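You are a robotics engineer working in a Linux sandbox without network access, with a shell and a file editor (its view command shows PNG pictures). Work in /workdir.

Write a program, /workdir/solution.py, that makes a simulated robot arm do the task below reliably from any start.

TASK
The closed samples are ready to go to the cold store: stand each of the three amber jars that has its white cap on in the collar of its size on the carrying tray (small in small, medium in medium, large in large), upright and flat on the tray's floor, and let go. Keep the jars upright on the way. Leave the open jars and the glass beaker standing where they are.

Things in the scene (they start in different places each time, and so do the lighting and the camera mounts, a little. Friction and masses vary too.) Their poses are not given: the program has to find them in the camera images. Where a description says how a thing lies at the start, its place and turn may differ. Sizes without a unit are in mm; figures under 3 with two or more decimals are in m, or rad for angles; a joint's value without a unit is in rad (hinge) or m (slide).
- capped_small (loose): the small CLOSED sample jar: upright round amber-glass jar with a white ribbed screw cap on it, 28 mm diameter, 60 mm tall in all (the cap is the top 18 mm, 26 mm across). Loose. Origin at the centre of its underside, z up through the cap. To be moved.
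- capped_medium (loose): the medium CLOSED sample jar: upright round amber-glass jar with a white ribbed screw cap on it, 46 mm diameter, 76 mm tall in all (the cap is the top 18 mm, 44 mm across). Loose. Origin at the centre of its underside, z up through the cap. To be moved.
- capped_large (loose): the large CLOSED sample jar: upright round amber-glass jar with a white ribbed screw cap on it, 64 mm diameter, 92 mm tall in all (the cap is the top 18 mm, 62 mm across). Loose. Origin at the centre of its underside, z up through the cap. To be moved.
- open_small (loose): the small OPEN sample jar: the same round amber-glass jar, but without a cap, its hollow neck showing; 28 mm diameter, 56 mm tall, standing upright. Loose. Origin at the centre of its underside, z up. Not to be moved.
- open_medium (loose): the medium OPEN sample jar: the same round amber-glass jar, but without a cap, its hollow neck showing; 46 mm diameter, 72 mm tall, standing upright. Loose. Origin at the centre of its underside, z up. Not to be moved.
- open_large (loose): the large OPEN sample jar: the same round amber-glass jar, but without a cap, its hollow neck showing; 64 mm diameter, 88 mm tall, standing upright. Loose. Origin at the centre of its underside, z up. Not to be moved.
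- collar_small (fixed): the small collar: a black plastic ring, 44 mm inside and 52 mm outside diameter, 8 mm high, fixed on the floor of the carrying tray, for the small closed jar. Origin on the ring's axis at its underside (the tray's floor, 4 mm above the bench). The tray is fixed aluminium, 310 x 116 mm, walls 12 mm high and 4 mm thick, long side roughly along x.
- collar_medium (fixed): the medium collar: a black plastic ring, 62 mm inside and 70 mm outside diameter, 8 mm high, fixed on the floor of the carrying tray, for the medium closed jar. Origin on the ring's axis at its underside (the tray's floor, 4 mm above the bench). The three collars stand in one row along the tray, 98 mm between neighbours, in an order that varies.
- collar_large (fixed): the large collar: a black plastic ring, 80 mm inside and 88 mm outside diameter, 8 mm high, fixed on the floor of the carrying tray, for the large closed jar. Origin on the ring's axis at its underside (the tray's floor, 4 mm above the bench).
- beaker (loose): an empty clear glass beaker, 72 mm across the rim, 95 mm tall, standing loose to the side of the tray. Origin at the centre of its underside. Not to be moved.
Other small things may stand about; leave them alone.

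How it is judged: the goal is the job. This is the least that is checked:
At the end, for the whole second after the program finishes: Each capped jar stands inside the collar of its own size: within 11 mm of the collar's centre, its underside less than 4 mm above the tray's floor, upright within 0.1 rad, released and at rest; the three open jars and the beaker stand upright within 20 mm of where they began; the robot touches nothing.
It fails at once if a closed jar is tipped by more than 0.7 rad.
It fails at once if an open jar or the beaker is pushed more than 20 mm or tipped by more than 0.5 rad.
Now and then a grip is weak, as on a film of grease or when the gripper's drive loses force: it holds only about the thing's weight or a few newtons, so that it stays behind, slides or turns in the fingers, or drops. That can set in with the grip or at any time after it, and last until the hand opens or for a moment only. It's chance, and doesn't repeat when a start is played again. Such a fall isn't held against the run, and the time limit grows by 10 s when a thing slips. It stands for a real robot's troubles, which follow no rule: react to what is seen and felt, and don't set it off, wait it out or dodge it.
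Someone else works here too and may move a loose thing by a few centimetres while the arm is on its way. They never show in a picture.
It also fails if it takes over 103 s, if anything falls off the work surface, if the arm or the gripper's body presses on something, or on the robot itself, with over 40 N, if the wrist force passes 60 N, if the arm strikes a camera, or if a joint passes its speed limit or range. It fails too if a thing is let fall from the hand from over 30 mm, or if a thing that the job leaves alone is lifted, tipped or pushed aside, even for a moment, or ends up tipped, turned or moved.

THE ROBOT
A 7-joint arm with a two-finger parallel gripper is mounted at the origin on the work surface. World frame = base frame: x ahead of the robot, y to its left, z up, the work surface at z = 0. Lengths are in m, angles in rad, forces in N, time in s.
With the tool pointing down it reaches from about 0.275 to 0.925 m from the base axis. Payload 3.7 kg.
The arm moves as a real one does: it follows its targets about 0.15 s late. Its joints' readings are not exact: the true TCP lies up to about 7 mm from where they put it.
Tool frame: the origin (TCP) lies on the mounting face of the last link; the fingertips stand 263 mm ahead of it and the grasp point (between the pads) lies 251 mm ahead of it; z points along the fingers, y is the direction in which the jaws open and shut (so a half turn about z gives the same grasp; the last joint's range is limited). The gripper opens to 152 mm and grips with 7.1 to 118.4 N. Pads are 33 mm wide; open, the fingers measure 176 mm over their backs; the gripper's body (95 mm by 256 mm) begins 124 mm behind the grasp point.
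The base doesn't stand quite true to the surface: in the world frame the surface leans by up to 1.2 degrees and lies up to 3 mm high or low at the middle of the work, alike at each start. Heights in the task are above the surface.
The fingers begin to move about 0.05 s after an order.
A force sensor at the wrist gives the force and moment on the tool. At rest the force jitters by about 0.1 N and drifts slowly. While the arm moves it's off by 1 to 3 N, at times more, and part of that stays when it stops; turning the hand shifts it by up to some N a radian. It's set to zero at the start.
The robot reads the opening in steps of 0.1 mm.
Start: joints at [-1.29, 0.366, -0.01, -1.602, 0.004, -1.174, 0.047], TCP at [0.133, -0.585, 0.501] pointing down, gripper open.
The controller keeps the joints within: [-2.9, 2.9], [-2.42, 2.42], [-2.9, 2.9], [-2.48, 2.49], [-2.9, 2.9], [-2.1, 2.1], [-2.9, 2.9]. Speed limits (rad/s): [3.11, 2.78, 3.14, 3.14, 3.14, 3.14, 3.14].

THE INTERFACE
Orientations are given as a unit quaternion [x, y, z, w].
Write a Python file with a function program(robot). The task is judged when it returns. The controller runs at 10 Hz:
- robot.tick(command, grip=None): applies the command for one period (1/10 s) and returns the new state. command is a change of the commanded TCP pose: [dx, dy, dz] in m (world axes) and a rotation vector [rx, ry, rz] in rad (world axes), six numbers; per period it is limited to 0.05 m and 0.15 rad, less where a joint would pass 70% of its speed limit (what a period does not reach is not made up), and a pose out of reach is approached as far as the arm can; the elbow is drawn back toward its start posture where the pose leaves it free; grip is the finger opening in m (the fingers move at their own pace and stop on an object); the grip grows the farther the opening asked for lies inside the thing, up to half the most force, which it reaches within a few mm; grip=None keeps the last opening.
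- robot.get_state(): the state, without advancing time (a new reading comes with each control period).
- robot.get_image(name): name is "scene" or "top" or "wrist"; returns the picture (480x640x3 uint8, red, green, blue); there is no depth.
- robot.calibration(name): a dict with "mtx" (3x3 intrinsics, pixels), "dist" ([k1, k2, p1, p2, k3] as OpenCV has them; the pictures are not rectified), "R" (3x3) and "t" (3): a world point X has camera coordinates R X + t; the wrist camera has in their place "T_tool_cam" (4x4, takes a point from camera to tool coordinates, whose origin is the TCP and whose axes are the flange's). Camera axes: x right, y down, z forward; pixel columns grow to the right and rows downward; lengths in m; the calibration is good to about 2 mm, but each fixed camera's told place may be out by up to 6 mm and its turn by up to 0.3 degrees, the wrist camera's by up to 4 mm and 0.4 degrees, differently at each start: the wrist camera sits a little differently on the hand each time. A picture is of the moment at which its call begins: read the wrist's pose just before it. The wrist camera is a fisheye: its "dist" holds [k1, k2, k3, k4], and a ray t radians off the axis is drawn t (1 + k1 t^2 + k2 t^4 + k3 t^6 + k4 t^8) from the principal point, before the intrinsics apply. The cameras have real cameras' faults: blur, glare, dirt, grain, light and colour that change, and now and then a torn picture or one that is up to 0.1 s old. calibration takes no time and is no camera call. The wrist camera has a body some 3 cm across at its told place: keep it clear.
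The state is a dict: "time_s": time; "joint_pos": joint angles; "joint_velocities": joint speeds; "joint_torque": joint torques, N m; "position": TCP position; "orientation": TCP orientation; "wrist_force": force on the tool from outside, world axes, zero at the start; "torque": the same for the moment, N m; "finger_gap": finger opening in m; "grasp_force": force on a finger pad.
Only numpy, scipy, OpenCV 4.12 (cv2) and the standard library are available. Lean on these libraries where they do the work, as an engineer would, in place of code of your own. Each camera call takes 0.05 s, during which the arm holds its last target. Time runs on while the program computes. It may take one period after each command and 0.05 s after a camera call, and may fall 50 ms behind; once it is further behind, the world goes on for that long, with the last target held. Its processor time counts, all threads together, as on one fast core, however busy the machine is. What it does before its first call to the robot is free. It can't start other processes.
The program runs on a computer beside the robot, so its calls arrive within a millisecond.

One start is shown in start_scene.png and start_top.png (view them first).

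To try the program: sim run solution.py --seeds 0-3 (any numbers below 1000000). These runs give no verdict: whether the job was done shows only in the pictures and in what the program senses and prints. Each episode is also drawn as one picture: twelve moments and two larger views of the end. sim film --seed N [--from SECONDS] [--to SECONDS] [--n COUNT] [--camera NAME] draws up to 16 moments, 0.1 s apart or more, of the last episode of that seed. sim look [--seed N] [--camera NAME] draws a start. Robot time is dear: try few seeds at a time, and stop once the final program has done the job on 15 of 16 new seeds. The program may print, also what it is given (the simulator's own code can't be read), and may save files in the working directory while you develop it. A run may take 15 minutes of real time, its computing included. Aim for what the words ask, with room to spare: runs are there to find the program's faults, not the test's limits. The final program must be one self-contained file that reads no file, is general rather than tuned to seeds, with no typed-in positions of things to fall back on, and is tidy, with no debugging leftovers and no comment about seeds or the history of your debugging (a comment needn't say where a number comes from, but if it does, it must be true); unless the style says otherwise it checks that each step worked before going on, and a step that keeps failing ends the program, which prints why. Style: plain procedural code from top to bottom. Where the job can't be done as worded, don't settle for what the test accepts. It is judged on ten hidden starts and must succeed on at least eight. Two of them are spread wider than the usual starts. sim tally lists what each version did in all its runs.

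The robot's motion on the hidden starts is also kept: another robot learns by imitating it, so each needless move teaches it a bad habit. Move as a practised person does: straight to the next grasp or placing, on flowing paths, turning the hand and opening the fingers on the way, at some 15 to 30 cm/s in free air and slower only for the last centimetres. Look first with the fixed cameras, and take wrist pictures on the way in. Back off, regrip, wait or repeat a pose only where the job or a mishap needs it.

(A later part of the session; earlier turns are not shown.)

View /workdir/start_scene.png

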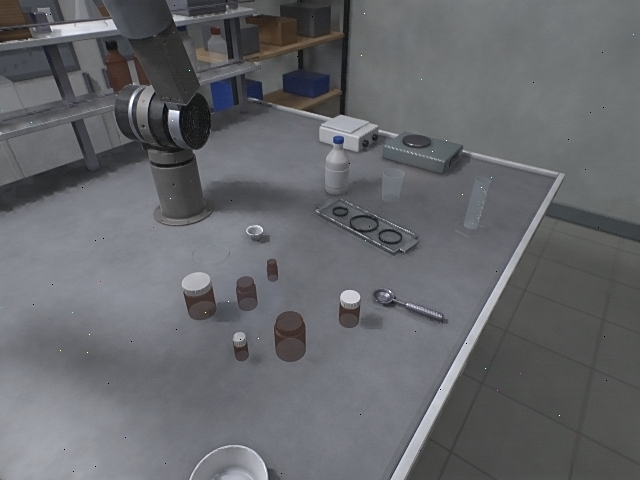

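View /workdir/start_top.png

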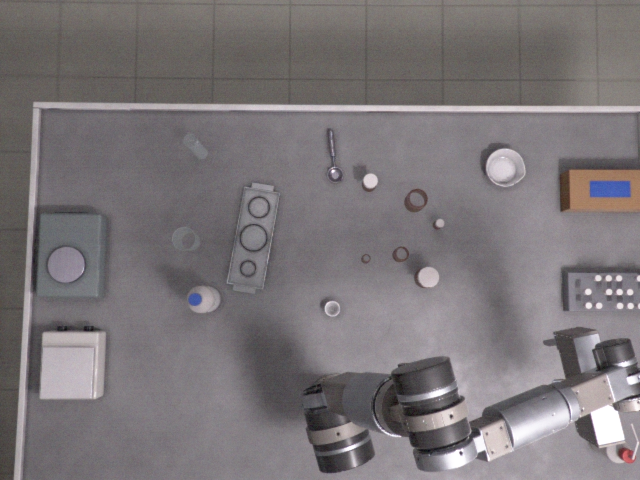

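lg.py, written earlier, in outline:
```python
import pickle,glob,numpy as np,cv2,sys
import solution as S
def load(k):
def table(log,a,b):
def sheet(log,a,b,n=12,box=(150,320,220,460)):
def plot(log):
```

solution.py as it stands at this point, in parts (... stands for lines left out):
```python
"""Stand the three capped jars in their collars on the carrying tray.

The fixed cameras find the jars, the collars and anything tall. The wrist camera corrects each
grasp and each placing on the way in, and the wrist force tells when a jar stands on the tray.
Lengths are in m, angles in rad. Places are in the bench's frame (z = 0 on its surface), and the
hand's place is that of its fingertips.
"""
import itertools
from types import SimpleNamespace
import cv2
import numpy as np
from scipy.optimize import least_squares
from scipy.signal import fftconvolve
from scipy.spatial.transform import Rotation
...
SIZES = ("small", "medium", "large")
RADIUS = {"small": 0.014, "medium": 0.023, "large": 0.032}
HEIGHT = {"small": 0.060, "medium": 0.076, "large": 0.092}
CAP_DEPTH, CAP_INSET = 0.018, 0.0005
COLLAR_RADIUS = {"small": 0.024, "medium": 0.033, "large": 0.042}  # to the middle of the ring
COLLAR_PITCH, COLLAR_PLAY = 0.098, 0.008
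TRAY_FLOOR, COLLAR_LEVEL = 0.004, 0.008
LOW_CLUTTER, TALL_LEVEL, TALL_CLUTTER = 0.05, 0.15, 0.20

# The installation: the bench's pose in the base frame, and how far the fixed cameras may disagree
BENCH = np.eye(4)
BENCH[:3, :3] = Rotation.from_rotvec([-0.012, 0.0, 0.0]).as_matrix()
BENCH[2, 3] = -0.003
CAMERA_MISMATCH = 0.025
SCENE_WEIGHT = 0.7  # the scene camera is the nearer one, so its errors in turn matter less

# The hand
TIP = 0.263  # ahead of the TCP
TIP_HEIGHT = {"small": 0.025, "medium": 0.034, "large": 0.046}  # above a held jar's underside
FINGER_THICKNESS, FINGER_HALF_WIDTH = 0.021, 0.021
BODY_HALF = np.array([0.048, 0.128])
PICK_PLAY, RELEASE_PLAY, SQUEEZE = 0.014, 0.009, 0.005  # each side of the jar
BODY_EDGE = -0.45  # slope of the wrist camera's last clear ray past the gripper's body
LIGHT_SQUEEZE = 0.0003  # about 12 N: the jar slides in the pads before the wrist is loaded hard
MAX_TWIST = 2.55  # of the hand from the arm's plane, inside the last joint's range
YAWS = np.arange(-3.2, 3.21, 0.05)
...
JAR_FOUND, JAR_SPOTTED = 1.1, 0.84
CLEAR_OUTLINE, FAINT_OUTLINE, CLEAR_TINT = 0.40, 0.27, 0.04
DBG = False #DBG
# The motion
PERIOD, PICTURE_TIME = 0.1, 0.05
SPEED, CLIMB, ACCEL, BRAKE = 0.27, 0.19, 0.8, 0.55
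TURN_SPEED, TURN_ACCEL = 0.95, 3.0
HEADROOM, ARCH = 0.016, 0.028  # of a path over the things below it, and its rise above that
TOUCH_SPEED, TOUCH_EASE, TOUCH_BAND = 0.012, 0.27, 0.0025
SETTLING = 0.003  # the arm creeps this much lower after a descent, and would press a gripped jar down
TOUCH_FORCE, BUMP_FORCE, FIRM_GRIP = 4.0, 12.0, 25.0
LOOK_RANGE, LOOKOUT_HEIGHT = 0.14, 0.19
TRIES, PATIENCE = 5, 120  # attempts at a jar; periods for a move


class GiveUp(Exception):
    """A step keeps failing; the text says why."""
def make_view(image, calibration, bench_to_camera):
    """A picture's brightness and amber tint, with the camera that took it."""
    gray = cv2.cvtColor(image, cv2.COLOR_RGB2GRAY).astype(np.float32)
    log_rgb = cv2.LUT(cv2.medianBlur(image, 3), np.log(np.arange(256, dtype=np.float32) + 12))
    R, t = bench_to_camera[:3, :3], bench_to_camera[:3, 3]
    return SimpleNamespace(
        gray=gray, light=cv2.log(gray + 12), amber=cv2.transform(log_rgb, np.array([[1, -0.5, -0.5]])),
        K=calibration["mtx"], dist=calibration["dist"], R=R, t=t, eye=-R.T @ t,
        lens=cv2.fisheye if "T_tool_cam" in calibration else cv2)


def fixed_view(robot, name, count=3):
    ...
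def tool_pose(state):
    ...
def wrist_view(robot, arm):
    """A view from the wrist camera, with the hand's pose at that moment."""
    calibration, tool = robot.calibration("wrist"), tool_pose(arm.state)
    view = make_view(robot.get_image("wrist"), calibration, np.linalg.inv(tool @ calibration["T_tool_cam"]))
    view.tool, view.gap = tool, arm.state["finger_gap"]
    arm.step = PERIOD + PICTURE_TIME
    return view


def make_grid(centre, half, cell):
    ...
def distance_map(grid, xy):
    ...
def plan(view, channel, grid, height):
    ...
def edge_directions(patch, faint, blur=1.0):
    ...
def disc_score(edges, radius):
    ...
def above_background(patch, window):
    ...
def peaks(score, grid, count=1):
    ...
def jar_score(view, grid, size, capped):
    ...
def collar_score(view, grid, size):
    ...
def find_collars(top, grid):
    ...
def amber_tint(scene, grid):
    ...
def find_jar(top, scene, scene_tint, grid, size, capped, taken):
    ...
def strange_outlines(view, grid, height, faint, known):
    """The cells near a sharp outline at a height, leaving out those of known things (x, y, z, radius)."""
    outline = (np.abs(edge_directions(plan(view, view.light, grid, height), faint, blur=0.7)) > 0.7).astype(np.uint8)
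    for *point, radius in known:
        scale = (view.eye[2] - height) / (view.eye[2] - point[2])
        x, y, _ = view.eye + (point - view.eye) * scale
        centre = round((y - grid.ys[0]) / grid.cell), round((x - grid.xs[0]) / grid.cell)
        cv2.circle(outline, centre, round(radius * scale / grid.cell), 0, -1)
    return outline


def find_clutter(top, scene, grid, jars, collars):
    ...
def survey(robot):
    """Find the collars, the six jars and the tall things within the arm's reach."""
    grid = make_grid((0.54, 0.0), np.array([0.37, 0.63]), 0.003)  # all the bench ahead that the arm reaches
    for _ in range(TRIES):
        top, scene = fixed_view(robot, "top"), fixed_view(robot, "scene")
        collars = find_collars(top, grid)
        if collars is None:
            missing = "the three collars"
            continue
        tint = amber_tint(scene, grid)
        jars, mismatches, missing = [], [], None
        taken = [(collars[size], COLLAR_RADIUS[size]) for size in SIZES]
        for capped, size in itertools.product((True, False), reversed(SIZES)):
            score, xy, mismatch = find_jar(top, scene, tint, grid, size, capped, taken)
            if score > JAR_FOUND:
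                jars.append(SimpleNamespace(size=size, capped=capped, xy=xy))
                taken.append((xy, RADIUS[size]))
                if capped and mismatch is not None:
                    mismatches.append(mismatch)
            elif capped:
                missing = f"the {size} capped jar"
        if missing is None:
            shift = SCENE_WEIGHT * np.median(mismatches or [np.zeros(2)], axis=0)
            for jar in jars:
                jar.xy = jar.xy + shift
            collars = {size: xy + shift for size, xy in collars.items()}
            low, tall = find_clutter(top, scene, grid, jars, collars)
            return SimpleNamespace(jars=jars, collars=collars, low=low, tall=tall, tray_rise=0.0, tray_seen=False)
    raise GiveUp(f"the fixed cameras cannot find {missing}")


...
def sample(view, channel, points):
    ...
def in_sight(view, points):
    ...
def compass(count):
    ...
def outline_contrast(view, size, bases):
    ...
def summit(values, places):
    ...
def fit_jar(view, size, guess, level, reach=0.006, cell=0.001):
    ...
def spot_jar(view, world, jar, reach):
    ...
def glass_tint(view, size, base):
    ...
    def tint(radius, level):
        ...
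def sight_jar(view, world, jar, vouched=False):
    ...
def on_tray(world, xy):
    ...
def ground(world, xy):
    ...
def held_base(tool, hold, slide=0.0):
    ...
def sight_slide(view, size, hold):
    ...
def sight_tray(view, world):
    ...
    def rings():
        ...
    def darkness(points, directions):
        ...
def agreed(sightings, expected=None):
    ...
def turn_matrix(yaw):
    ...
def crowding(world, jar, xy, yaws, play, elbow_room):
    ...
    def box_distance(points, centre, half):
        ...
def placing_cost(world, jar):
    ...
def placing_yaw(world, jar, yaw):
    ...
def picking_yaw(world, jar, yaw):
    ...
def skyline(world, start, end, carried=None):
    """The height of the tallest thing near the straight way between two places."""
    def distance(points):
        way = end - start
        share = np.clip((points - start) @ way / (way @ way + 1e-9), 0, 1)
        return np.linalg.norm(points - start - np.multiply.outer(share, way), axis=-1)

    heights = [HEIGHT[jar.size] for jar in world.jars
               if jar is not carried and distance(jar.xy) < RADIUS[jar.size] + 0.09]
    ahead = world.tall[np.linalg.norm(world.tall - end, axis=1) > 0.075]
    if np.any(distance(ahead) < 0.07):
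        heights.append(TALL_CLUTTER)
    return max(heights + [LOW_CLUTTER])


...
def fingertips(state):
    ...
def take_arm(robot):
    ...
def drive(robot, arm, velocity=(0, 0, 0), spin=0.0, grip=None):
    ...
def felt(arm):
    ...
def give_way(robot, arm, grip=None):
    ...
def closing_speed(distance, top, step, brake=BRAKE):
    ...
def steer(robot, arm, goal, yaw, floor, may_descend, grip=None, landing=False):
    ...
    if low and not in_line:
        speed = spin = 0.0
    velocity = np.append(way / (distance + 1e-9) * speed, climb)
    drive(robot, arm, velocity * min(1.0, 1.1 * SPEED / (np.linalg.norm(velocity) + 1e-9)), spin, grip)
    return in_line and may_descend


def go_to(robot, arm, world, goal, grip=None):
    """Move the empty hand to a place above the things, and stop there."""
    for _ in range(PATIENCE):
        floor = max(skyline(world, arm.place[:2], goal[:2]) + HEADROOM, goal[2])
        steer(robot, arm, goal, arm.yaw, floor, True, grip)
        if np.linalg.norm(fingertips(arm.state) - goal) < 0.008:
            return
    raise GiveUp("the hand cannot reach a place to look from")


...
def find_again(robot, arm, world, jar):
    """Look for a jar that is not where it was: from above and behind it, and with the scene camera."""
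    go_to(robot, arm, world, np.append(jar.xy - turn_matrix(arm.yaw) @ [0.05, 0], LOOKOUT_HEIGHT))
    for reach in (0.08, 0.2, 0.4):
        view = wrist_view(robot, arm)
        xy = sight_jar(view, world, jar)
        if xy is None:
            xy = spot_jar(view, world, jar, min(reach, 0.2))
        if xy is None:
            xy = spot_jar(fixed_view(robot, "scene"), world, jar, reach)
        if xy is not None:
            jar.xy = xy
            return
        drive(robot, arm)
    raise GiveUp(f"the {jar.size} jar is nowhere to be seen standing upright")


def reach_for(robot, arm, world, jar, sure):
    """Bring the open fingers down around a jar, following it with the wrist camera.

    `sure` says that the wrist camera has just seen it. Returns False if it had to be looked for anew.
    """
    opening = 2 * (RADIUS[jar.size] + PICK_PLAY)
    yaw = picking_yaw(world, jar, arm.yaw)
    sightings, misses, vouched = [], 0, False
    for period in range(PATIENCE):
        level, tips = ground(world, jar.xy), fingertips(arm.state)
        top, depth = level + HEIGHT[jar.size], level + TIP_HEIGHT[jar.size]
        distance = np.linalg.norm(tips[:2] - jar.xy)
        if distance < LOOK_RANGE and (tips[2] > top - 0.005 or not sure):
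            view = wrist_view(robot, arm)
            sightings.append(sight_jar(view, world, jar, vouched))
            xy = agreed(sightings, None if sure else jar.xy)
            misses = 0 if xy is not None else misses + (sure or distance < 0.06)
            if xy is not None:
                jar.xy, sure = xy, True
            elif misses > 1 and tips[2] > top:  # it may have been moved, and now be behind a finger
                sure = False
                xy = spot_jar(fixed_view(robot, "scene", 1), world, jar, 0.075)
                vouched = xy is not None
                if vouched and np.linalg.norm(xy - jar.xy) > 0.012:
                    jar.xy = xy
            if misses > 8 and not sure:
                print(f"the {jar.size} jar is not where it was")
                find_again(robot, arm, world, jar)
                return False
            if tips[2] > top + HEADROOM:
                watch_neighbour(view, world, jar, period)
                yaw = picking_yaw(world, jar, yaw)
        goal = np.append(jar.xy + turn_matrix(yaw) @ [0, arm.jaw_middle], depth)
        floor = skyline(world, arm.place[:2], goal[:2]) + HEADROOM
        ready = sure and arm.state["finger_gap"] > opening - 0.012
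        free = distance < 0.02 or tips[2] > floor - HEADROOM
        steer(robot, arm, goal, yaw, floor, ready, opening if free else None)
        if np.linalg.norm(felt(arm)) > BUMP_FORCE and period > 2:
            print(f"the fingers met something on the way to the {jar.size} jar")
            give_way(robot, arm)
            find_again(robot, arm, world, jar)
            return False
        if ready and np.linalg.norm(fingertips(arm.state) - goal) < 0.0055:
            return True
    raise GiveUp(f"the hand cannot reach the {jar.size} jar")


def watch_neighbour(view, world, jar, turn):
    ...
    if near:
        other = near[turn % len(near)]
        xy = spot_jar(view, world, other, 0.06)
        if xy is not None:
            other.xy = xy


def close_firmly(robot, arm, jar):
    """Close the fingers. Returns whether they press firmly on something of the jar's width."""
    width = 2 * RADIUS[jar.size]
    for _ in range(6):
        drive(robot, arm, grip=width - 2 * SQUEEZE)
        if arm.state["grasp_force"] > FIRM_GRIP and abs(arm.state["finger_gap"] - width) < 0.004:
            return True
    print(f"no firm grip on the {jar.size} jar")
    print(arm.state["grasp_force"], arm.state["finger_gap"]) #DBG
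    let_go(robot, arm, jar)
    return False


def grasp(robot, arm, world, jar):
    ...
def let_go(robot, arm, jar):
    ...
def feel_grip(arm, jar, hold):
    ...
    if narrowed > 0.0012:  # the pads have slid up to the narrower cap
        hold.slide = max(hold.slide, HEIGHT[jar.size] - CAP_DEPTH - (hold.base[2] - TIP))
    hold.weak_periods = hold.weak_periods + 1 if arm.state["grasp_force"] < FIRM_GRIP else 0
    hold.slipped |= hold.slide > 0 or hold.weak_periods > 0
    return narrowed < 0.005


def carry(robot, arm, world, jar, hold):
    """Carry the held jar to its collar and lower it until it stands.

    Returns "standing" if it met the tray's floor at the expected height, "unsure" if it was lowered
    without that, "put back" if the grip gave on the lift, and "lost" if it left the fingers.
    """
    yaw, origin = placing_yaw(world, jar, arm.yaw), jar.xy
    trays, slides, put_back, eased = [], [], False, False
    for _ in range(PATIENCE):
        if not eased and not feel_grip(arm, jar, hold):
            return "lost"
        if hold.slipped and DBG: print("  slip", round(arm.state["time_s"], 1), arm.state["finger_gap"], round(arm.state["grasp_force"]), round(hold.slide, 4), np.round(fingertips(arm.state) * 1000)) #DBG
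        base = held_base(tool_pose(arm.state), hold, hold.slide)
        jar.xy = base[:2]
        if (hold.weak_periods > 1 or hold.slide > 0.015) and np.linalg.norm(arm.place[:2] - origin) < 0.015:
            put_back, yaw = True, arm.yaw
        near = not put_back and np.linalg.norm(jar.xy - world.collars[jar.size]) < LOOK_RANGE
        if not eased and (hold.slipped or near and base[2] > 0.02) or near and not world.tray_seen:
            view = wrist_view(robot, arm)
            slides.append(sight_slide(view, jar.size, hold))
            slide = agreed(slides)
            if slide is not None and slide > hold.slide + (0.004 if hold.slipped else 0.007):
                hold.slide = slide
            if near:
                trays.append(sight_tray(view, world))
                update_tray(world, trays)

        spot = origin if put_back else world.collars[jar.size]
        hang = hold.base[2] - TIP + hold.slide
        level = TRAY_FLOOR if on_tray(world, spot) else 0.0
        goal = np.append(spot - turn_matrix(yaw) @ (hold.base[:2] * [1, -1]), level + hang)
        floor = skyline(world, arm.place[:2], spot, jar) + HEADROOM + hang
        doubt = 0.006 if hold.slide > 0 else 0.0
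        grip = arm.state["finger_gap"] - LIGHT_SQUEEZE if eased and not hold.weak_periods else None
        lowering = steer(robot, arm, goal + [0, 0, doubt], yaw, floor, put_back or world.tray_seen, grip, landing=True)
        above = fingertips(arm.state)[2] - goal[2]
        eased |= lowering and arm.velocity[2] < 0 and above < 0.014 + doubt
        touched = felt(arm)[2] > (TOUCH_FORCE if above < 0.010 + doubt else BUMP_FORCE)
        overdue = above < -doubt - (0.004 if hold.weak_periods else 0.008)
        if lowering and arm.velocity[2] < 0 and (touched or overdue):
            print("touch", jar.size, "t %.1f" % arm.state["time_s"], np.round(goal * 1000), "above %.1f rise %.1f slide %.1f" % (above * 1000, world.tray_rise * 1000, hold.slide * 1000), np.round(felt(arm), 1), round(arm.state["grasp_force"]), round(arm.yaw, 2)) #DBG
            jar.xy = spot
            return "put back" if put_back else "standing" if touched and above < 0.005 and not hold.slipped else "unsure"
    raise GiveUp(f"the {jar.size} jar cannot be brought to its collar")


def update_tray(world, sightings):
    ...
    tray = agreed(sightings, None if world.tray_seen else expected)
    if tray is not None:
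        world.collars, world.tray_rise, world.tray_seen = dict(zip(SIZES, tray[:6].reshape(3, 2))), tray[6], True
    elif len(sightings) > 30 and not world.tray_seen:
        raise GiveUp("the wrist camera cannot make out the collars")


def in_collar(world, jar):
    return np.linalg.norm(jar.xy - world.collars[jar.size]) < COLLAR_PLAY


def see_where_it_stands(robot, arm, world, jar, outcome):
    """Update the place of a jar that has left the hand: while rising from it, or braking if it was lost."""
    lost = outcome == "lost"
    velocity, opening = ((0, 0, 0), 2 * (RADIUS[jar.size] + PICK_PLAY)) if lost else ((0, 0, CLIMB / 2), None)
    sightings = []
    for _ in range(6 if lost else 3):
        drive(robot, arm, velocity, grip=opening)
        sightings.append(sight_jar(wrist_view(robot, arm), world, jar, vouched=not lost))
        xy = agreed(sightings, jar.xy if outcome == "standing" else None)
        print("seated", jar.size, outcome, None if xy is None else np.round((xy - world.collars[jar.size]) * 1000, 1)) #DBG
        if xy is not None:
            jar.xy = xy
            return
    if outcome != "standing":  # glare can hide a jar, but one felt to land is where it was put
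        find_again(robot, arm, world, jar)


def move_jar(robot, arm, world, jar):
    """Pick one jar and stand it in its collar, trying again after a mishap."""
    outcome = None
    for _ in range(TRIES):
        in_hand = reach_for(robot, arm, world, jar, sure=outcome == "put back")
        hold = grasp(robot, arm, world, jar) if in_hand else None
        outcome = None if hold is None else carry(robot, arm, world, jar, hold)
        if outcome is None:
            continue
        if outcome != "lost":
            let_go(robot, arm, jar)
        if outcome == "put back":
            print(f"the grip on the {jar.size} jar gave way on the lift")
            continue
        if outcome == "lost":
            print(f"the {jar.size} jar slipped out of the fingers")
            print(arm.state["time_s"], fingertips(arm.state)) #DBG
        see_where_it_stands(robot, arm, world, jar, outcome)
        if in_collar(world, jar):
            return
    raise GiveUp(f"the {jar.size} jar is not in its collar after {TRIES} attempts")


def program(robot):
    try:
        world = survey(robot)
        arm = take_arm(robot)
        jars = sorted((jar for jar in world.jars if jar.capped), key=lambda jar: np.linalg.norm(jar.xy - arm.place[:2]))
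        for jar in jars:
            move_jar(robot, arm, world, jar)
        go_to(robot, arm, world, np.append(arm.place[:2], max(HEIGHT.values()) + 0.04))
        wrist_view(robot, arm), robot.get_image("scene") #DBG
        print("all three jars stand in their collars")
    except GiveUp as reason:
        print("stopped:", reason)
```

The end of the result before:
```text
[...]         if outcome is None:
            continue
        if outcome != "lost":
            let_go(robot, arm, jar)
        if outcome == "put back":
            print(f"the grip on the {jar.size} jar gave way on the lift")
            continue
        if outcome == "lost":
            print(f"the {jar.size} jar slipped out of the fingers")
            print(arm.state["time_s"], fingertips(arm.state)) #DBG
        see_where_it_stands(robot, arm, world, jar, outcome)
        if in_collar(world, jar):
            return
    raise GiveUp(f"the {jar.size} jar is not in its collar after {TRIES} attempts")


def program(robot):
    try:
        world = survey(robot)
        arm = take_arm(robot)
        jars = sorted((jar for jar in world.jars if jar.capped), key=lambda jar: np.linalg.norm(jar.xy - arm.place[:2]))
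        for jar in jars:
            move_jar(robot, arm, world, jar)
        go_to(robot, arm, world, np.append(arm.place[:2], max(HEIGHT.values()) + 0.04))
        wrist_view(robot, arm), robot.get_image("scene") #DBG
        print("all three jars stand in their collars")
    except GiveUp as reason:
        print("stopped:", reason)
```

```bash
cd /workdir; cat > t12.py <<'E'
from lg import *
from types import SimpleNamespace as N
import io,contextlib
D=[];bad=[]
for k in [0,1,2,3,4,5,6,7,8,9,10,13,14,15,16,17]:
    cal,log=load(k)
    class R:
        def __init__(s): s.i=0
        def calibration(s,n): return cal[n]
        def get_state(s): return s.st
        def get_image(s,n): s.i+=1; return s.im if s.i>6 else log[s.i-1][2]
    r=R();w=S.survey(r)
    for l in log:
        st=l[3]
        if l[0]=='img' and l[1]=='wrist' and st['grasp_force']==0:
            r.im=l[2];r.st=st;v=S.wrist_view(r,N(state=st));tip=S.fingertips(st)
            for j in w.jars:
                if not j.capped and np.linalg.norm(j.xy-tip[:2])<.2 and tip[2]>.075:
                    vis=S.in_sight(v,[[*j.xy,0],[*j.xy,S.HEIGHT[j.size]]]).all();xy=S.spot_jar(v,w,j,.06)
                    e=-1 if xy is None else np.linalg.norm(xy-j.xy)*1000;D.append((vis,e))
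                    if e>13: bad.append((k,round(st['time_s'],1),j.size,bool(vis),round(e)))
D=np.array(D)
for vis in(0,1):
    e=D[D[:,0]==vis,1];print(vis,len(e),(e<0).sum(),np.percentile(e[e>=0],[50,90,100]))
print(bad)
E
python3 t12.py
```

```text
0 180 124 [ 7.21110255 13.03275925 31.6227766 ]
1 231 9 [ 7.21110255 12.80624847 21.54065923]
[(0, 18.8, 'large', True, 14), (3, 17.9, 'large', False, 14), (3, 18.0, 'large', False, 13), (3, 18.2, 'medium', True, 14), (3, 18.3, 'medium', True, 14), (3, 18.5, 'medium', True, 14), (6, 9.0, 'medium', True, 14), (6, 9.2, 'medium', True, 14), (6, 9.5, 'medium', True, 16), (14, 10.8, 'small', False, 14), (14, 19.1, 'large', True, 15), (14, 19.1, 'medium', True, 14), (14, 19.1, 'small', True, 18), (14, 19.3, 'large', True, 15), (14, 19.3, 'small', True, 14), (14, 19.4, 'small', True, 15), (14, 19.6, 'small', True, 13), (14, 19.8, 'small', True, 13), (14, 19.9, 'small', True, 14), (15, 20.2, 'small', False, 32), (17, 2.2, 'small', False, 26), (17, 2.3, 'small', False, 22), (17, 10.0, 'large', True, 14), (17, 10.2, 'small', True, 13), (17, 10.3, 'large', True, 21), (17, 10.3, 'small', True, 22)]
```

```bash
cd /workdir; python3 - <<'E'
s=open('solution.py').read()
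def rep(a,b,new):
    global s
    i=s.index(a); j=s.index(b,i) if b else len(s)
    s=s[:i]+new+s[j:]
def sub(a,b):
    global s
    assert a in s,a
    s=s.replace(a,b)
sub("        gray=gray, light","        light")
sub('''    calibration, tool = robot.calibration("wrist"), tool_pose(arm.state)
''','''    arm.state = robot.get_state()
    calibration, tool = robot.calibration("wrist"), tool_pose(arm.state)
''')
sub("4.0, 12.0, 25.0","4.0, 12.0, 40.0")
sub("def go_to(robot, arm, world, goal, grip=None):","def go_to(robot, arm, world, goal):")
sub("floor, True, grip)","floor, True)")
sub("a place to look from","a place above the things")
sub("axis=1) > 0.075]","axis=1) > 0.085]")
sub("and anything tall.","and the clutter.")
sub("the six jars and the tall things","the six jars and the clutter")
sub("The cells near a sharp outline","The cells on a sharp outline")
rep("def reach_for","def close_firmly",'''def update_neighbours(view, world, jar):
    """Update the places of the jars about the one to be picked, as far as a picture shows them."""
    for other in neighbours(world, jar):
        if view.lens is cv2.fisheye:
            visible = in_sight(view, [[*other.xy, 0], [*other.xy, HEIGHT[other.size]]]).all()
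        else:
            visible = other.capped
        xy = spot_jar(view, world, other, 0.06) if visible else None
        if xy is not None and (view.lens is cv2.fisheye or np.linalg.norm(xy - other.xy) > SCENE_ERROR):
            other.xy = xy


def neighbours(world, jar):
    return [other for other in world.jars
            if other is not jar and np.linalg.norm(other.xy - jar.xy) < 0.14 and not on_tray(world, other.xy)]


def reach_for(robot, arm, world, jar, sure):
    """Bring the open fingers down around a jar, following it with the wrist camera.

    The hand comes down only while it is `sure`, that is, while the wrist camera keeps seeing the
    jar. Returns False if the jar had to be looked for anew.
    """
    opening = 2 * (RADIUS[jar.size] + PICK_PLAY)
    yaw = picking_yaw(world, jar, arm.yaw)
    sightings, misses, vouched = [], 0, False
    side_look_due = not sure and any(other.capped for other in neighbours(world, jar))
    for period in range(PATIENCE):
        level, tips = ground(world, jar.xy), fingertips(arm.state)
        top, depth = level + HEIGHT[jar.size], level + TIP_HEIGHT[jar.size]
        distance = np.linalg.norm(tips[:2] - jar.xy)
        if distance < LOOK_RANGE and (tips[2] > top - 0.005 or not sure):
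            view = wrist_view(robot, arm)
            sightings.append(sight_jar(view, world, jar, vouched))
            seen = agreed(sightings, None if sure else jar.xy)
            misses = 0 if seen is not None else misses + (sure or distance < 0.06)
            if seen is not None:
                jar.xy, sure = seen, True
            elif misses > 1 and tips[2] > top:  # it may have been moved, and now be behind a finger
                from_side = spot_jar(fixed_view(robot, "scene", 1), world, jar, 0.075)
                sure, vouched = False, from_side is not None
                if vouched and np.linalg.norm(from_side - jar.xy) > SCENE_ERROR:
                    jar.xy = from_side
            if misses > 8 and not sure:
                print(f"the {jar.size} jar is not where it was")
                find_again(robot, arm, world, jar)
                return False
            if tips[2] > top + HEADROOM:
                if side_look_due and distance < 0.11:
                    update_neighbours(fixed_view(robot, "scene", 1), world, jar)
                    side_look_due = False
                if seen is not None:
                    update_neighbours(view, world, jar)
                yaw = picking_yaw(world, jar, yaw)

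        goal = np.append(jar.xy + turn_matrix(yaw) @ [0, arm.jaw_middle], depth)
        floor = skyline(world, arm.place[:2], goal[:2]) + HEADROOM
        ready = sure and arm.state["finger_gap"] > opening - 0.012
        free_to_open = distance < 0.02 or tips[2] > floor - HEADROOM
        steer(robot, arm, goal, yaw, floor, ready, opening if free_to_open else None)
        if period > 2 and np.linalg.norm(felt(arm)) > BUMP_FORCE:
            print(f"the fingers met something on the way to the {jar.size} jar")
            give_way(robot, arm)
            find_again(robot, arm, world, jar)
            return False
        if ready and np.linalg.norm(fingertips(arm.state) - goal) < 0.0055:
            return True
    raise GiveUp(f"the hand cannot reach the {jar.size} jar")


''')
# put neighbours() ahead of its user
i=s.index("def neighbours(");j=s.index("def reach_for");nb=s[i:j];s=s[:i]+s[j:];sub("def update_neighbours",nb+"def update_neighbours")
sub("CAMERA_MISMATCH = 0.025\n","CAMERA_MISMATCH, SCENE_ERROR = 0.025, 0.012\n")
sub("how far the fixed cameras may disagree","how far the fixed cameras may be out")
rep("def carry(","def in_collar",'''def update_slide(hold, sightings):
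    """Take a slide of the held jar from the wrist camera's sightings, once it stands out of their scatter."""
    slide = agreed(sightings)
    if slide is not None and slide > hold.slide + (0.004 if hold.slipped else 0.007):
        hold.slide = slide


def update_tray(world, sightings):
    """Take the collars' places from the wrist camera's sightings, once these are borne out."""
    expected = np.append([world.collars[size] for size in SIZES], world.tray_rise)
    tray = agreed(sightings, None if world.tray_seen else expected)
    if tray is not None:
        world.collars, world.tray_rise, world.tray_seen = dict(zip(SIZES, tray[:6].reshape(3, 2))), tray[6], True
    elif len(sightings) > 30 and not world.tray_seen:
        raise GiveUp("the wrist camera cannot make out the collars")


def carry(robot, arm, world, jar, hold):
    """Carry the held jar to its collar and lower it, with an eased grip, until it stands.

    Returns "standing" if it met the tray's floor at the expected height, "unsure" if it was lowered
    without that, "put back" if the grip gave on the lift, and "lost" if it left the fingers.
    """
    yaw, origin = placing_yaw(world, jar, arm.yaw), jar.xy
    trays, slides, put_back, eased = [], [], False, False
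    for _ in range(PATIENCE):
        if not eased and not feel_grip(arm, jar, hold):
            return "lost"
        if hold.slipped and DBG: print("  slip", round(arm.state["time_s"], 1), arm.state["finger_gap"], round(arm.state["grasp_force"]), round(hold.slide, 4), np.round(fingertips(arm.state) * 1000)) #DBG
        if (hold.weak_periods > 1 or hold.slide > 0.015) and np.linalg.norm(arm.place[:2] - origin) < 0.015:
            put_back, yaw = True, arm.yaw

        base = held_base(tool_pose(arm.state), hold, hold.slide)
        jar.xy = base[:2]
        near_tray = not put_back and np.linalg.norm(jar.xy - world.collars[jar.size]) < LOOK_RANGE
        if not eased and (hold.slipped or (near_tray and base[2] > 0.02)):
            view = wrist_view(robot, arm)
            slides.append(sight_slide(view, jar.size, hold))
            update_slide(hold, slides)
            if near_tray:
                trays.append(sight_tray(view, world))
                update_tray(world, trays)

        spot = origin if put_back else world.collars[jar.size]
        hang = hold.base[2] - TIP + hold.slide
        goal = np.append(spot - turn_matrix(yaw) @ (hold.base[:2] * [1, -1]), ground(world, spot) + hang)
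        floor = skyline(world, arm.place[:2], spot, jar) + HEADROOM + hang
        doubt = 0.006 if hold.slide > 0 else 0.0  # a slide is known only roughly
        weak = hold.weak_periods > 0 and arm.state["grasp_force"] < FIRM_GRIP
        grip = arm.state["finger_gap"] - LIGHT_SQUEEZE if eased and not weak else None
        allowed = put_back or world.tray_seen
        if steer(robot, arm, goal + [0, 0, doubt], yaw, floor, allowed, grip, landing=True) and arm.velocity[2] < 0:
            above = fingertips(arm.state)[2] - goal[2]
            eased |= above < 0.014 + doubt
            touched = felt(arm)[2] > (TOUCH_FORCE if above < 0.010 + doubt else BUMP_FORCE)
            overdue = above < -doubt - (0.004 if weak else 0.008)  # a weak grip may let no touch be felt
            if touched or overdue:
                print("touch", jar.size, "t %.1f" % arm.state["time_s"], np.round(goal * 1000), "above %.1f rise %.1f slide %.1f" % (above * 1000, world.tray_rise * 1000, hold.slide * 1000), np.round(felt(arm), 1), round(arm.state["grasp_force"]), round(arm.yaw, 2)) #DBG
                jar.xy = spot
                if put_back:
                    return "put back"
                return "standing" if touched and above < 0.005 and not hold.slipped else "unsure"
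    raise GiveUp(f"the {jar.size} jar cannot be brought to its collar")


''')
rep("def in_collar","def see_where",'')
sub('''        if in_collar(world, jar):
            return
''','''        off_centre = np.linalg.norm(jar.xy - world.collars[jar.size])
        if off_centre < COLLAR_PLAY:
            evidence = f"seen {1000 * off_centre:.1f} mm off centre" if seen else "felt to land, not seen"
            print(f"the {jar.size} jar stands in its collar ({evidence})")
            return
''')
sub("        see_where_it_stands(robot, arm, world, jar, outcome)\n","        seen = see_where_it_stands(robot, arm, world, jar, outcome)\n")
sub('''or braking if it was lost."""''','''or braking if it was lost.

    Returns whether it was seen.
    """''')
sub('''            jar.xy = xy
            return
    if outcome != "standing":  # glare can hide a jar, but one felt to land is where it was put
        find_again(robot, arm, world, jar)
''','''            jar.xy = xy
            return True
    if outcome == "standing":  # glare can hide a jar, but one felt to land is where it was put
        return False
    find_again(robot, arm, world, jar)
    return True
''')
sub("max(HEIGHT.values()) + 0.04","max(HEIGHT.values()) + 0.025")
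sub('''        jars = sorted((jar for jar in world.jars if jar.capped), key=lambda jar: np.linalg.norm(jar.xy - arm.place[:2]))
        for jar in jars:
''','''        capped = [jar for jar in world.jars if jar.capped]
        for jar in sorted(capped, key=lambda jar: np.linalg.norm(jar.xy - arm.place[:2])):
''')
open('solution.py','w').write(s)
E
(cat solution.py; echo "WHICH,AT=1,13"; cat drop.py rec.py) > dev.py; sim run dev.py --seeds 128,132
```

```text
seed 128: ran (28.6 s, 0.15 s of it while the program computed)
  peaks (forces smoothed over 0.04 s; joint_speed as a share of its limit): {'wrist_N': 31.67, 'joint_speed': 0.49}
  printed:
    grasp medium t 3.9 [ 451. -296.] [ -1.1   2.1 299.7] 1.15 [ 0.  -0.2 -0.7] -2.55
    touch medium t 6.3 [ 451. -298.   37.] above -5.2 rise 0.0 slide 0.0 [-0.3 -0.1  0.1] 22 -2.55
    the grip on the medium jar gave way on the lift
    grasp medium t 7.0 [ 452. -296.] [ -4.6   2.  293.5] 1.11 [-0.3 -0.2 -1.3] -2.55
    touch medium t 11.2 [571. 215.  35.] above -1.7 rise 2.2 slide 0.0 [-2.9  1.5 33.7] 15 -2.15
    seated medium standing [-0.7 -1.4]
    the medium jar stands in its collar (seen 1.6 mm off centre)
    grasp large t 15.5 [ 555. -450.] [  0.6   1.9 310. ] 1.05 [0.1 1.2 5.1] -2.15
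    touch large t 20.1 [478. 225.  51.] above 0.6 rise 2.4 slide 0.0 [-1.1 -0.1  6.5] 15 -1.65
    seated large standing [-0.2 -1. ]
    the large jar stands in its collar (seen 1.0 mm off centre)
    grasp small t 22.9 [546. -18.] [ -1.6   1.5 290.2] 0.75 [ 0.7 -0.2  1.2] -0.55
    touch small t 26.2 [382. 230.  31.] above 0.9 rise 2.3 slide 0.0 [-0.4  1.1 31.5] 14 -1.05
    seated small standing [ 1.2 -0.5]
    the small jar stands in its collar (seen 1.3 mm off centre)
    all three jars stand in their collars
    log 19 end 27.2
seed 132: ran (8.8 s, 0.1 s of it while the program computed)
  peaks (forces smoothed over 0.04 s; joint_speed as a share of its limit): {'wrist_N': 5.89, 'joint_speed': 0.2}
  printed:
    grasp large t 3.3 [ 507. -406.] [ -2.1   0.6 311.4] 1.09 [ 0.2 -0.5  0.8] -1.35
    the large jar slipped out of the fingers
    5.1 [ 0.46164048 -0.16142083  0.19577513]
    seated large lost None
    seated large lost None
    seated large lost None
    seated large lost None
    seated large lost None
    seated large lost None
    stopped: the large jar is nowhere to be seen standing upright
    log 18 end 7.5
seed 128 drawn, picture: /workdir/pics/film_34_128.png
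seed 132 drawn, picture: /workdir/pics/film_34_132.png
2 run
```

View /workdir/pics/film_34_132.png

```bash
cd /workdir; python3 -c "
from lg import *
c,l=load(18);table(l,4.2,6);sheet(l,4.5,8,9,(60,400,100,580))
c,l=load(19);print();table(l,3.6,7.4)"
```

View /workdir/m.png

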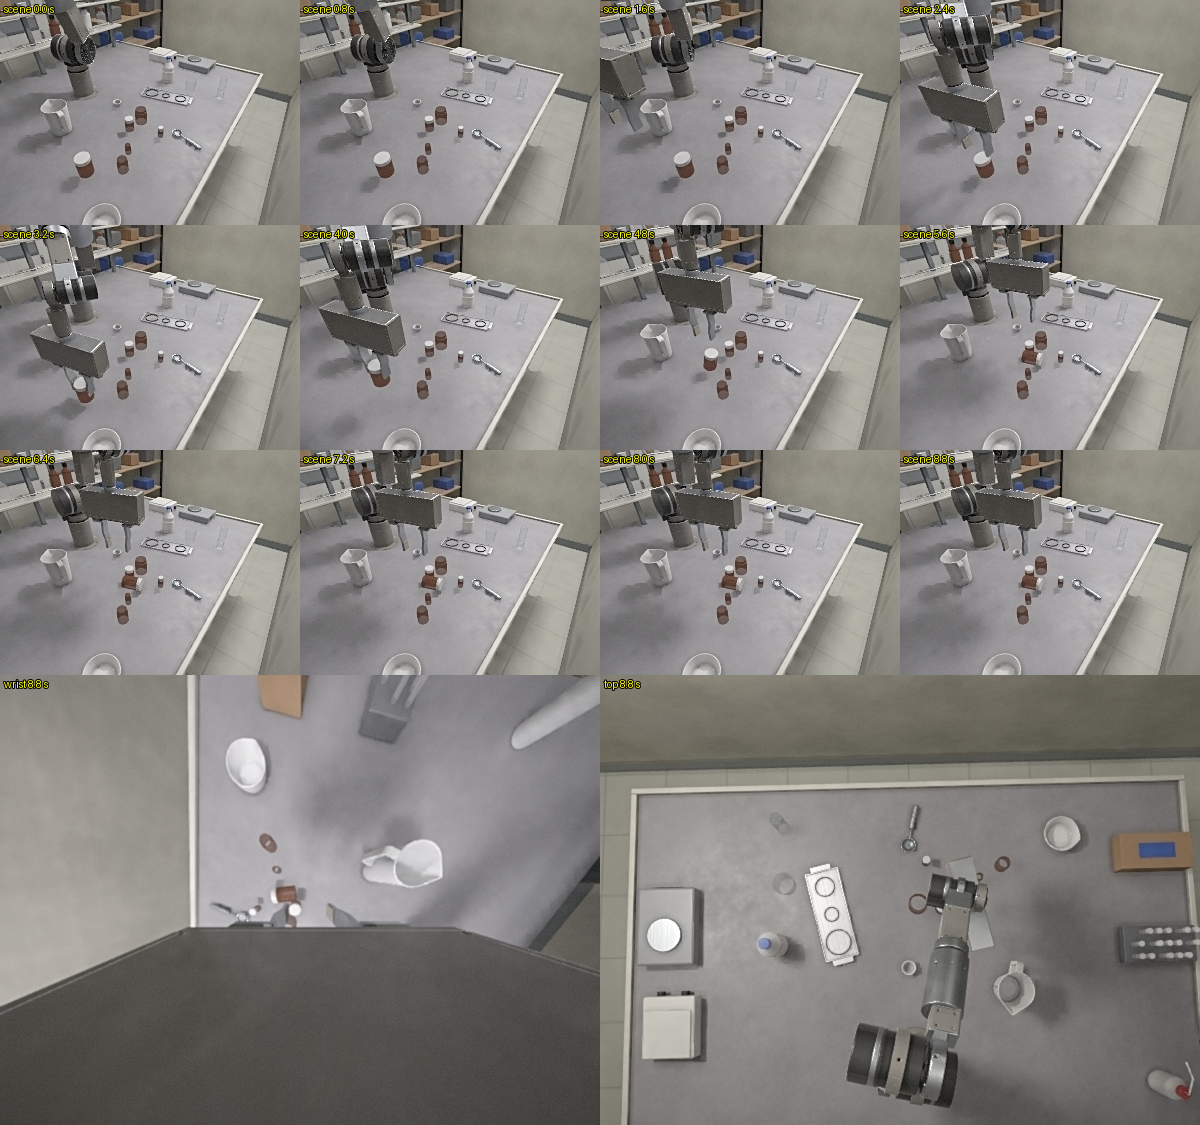

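```text
4.25 [-4.7 24.8  3.5] 0.00 [ 506.5 -374.6  184.5] 63.0 59 [ 1.3 -2.4 -0.7]
4.35 [-5.1 26.5 -0.3] 0.00 [ 502.1 -351.1  192.4] 63.0 59 [ 0.1 -0.7 -0.8]
4.45 [-5.1 26.5 -0.3] 0.00 [ 494.6 -323.8  194.7] 63.0 59 [-2.1 -0.2 -1. ]
4.55 [-5.1 26.5 -0.3] 0.00 [ 489.6 -297.1  195.1] 63.0 59 [-0.7 -0.7 -1. ]
4.65 [-5.1 26.5 -0.3] 0.00 [ 484.7 -270.6  195.2] 64.9 0 [0.4 0.1 0.9]
4.80 [-7.6 39.8 -0.5] 0.00 [ 478.5 -235.6  196. ] 66.0 0 [ 1.3 -3.5  0.2]
4.95 [-7.6 39.8 -0.5] 0.00 [ 470.1 -199.4  195.5] 61.2 0 [-0.8 -3.2  0.4]
5.10 [-7.6 39.8 -0.5] 0.00 [ 461.6 -161.4  195.8] 54.3 0 [ 0.8 -2.7 -0.2]
5.20 [-3.6 18.7 -0.2] 0.00 [ 456.6 -132.4  195.5] 59.0 0 [-1.2  2.  -1.2]
5.35 [-2.  10.3 -0.1] 0.00 [ 450.9 -100.1  196.3] 87.1 0 [0.1 1.9 0.8]
5.50 [0. 0. 0.] 0.00 [448.2 -86.6 194.5] 91.7 0 [ 0.1  0.1 -0. ]
5.65 [0. 0. 0.] 0.00 [447.7 -82.8 193.4] 92.0 0 [-0.2 -0.   0.1]
5.80 [0. 0. 0.] 0.00 [448.2 -81.3 193.4] 92.0 0 [0.6 0.1 0.1]
5.95 [0. 0. 0.] 0.00 [447.2 -82.7 193.5] 92.0 0 [ 0.3 -0.6 -0. ]

3.65 [0. 0. 3.] 0.00 [ 452.1 -297.1   36.6] 69.1 0 [ 1.2 -1.2 -0.6]
3.75 [0. 0. 0.] 0.00 [ 451.6 -297.6   36.7] 49.5 0 [ 1.9 -1.8 -0.1]
3.85 [0. 0. 0.] 0.00 [ 451.1 -297.9   36.7] 45.1 59 [ 2.  -2.  -1.3]
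4.00 [ 0.   0.2 18. ] 0.00 [ 449.5 -297.7   36.8] 45.1 59 [ 3.5 -2.9 -2.7]
4.10 [ 0.   0.2 19. ] 0.00 [ 443.  -293.6   42.7] 45.1 59 [ 0.4 -1.  -4.4]
4.20 [ 0.   0.2 19. ] 0.00 [ 443.6 -293.2   59.8] 45.2 22 [ 2.6 -2.2 -2.1]
4.35 [ 0.   0.3 28.5] 0.00 [ 445.9 -293.7   86.1] 45.3 22 [ 1.3 -1.9 -1.9]
4.50 [ 0.1 -0.6 10.5] 0.00 [ 446.6 -293.2  111.6] 45.3 22 [ 1.7 -1.7 -0.8]
4.65 [ 0.1 -1.2 -7.5] 0.00 [ 449.3 -294.6  126.8] 45.3 22 [ 1.5 -1.6  0.5]
4.80 [  0.   -0.9 -25.5] 0.00 [ 450.6 -296.3  127.3] 45.3 22 [-1.6 -0.5  0.8]
4.95 [ -0.   -0.2 -27.8] 0.00 [ 457.  -300.4  109.8] 45.3 22 [ 2.1 -2.2  0.4]
5.10 [ -0.   -0.2 -15.7] 0.00 [ 455.1 -300.    81.6] 45.3 22 [ 1.4 -1.6 -1. ]
5.25 [-0.  -0.1 -8.9] 0.00 [ 454.4 -300.    62.8] 45.3 22 [ 1.3 -2.3 -2.2]
5.40 [-0.  -0.1 -5. ] 0.00 [ 453.  -298.6   50.9] 45.3 22 [ 1.2 -1.6 -1.7]
5.55 [-0.  -0.  -2.8] 0.00 [ 452.3 -298.1   44.2] 45.3 22 [ 1.9 -1.6 -1.9]
5.65 [-0.  -0.  -1.2] 0.00 [ 451.9 -298.5   41.5] 45.3 22 [ 1.4 -1.9 -1.4]
5.75 [-0.  -0.  -1.2] 0.00 [ 451.5 -298.6   39.4] 45.3 22 [ 1.2 -2.2 -0.7]
5.85 [-0.  -0.  -1.2] 0.00 [ 451.4 -298.6   37.9] 45.3 22 [ 1.1 -2.2  2. ]
5.95 [-0.  -0.  -1.2] 0.00 [ 451.7 -298.5   36.7] 45.3 22 [ 1.8 -1.4  2.3]
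6.05 [-0.  -0.  -1.2] 0.00 [ 451.8 -298.5   35.5] 45.3 22 [ 1.8 -1.8  2.5]
6.15 [-0.  -0.  -1.2] 0.00 [ 451.7 -298.5   34.1] 45.3 22 [ 1.9 -1.6  2.4]
6.25 [-0.  -0.  -1.2] 0.00 [ 451.1 -298.9   32.8] 45.3 22 [ 1.7 -1.3  2.3]
6.35 [-0.  -0.  -1.2] 0.00 [ 450.7 -299.2   31.6] 45.3 22 [ 1.5 -1.6  2.5]
6.45 [-0.6 -0.7  2.4] 0.00 [ 450.4 -299.3   30.5] 50.2 0 [ 2.  -1.9  0.2]
6.55 [0. 0. 0.] 0.00 [ 450.1 -299.5   30.4] 62.0 0 [ 1.9 -1.9  0.3]
6.65 [1.5 1.4 2.4] 0.00 [ 449.9 -299.8   30.5] 68.4 0 [ 1.7 -2.   0. ]
6.75 [ 0.  -0.  -2.5] 0.00 [ 449.7 -300.    30.5] 68.4 0 [ 2.1 -2.1 -0.2]
6.85 [0. 0. 0.] 0.00 [ 449.1 -299.7   30.5] 49.4 0 [ 1.5 -1.8 -0. ]
6.95 [0. 0. 0.] 0.00 [ 449.  -299.7   30.6] 45.0 59 [ 1.6 -2.1 -1.3]
7.10 [ 0.   0.2 18. ] 0.00 [ 448.  -297.5   30.7] 45.0 59 [ 2.9 -2.5 -3.6]
7.20 [ 0.   0.2 19. ] 0.00 [ 445.9 -295.2   38.8] 45.0 59 [ 1.5 -1.7 -4.3]
7.30 [ 0.   0.2 19. ] 0.00 [ 448.2 -295.5   56.8] 45.0 59 [ 2.1 -2.7 -1.7]
7.40 [ 0.   0.2 19. ] 0.00 [ 449.6 -295.3   76.5] 45.0 59 [ 2.2 -2.8 -1.6]
```

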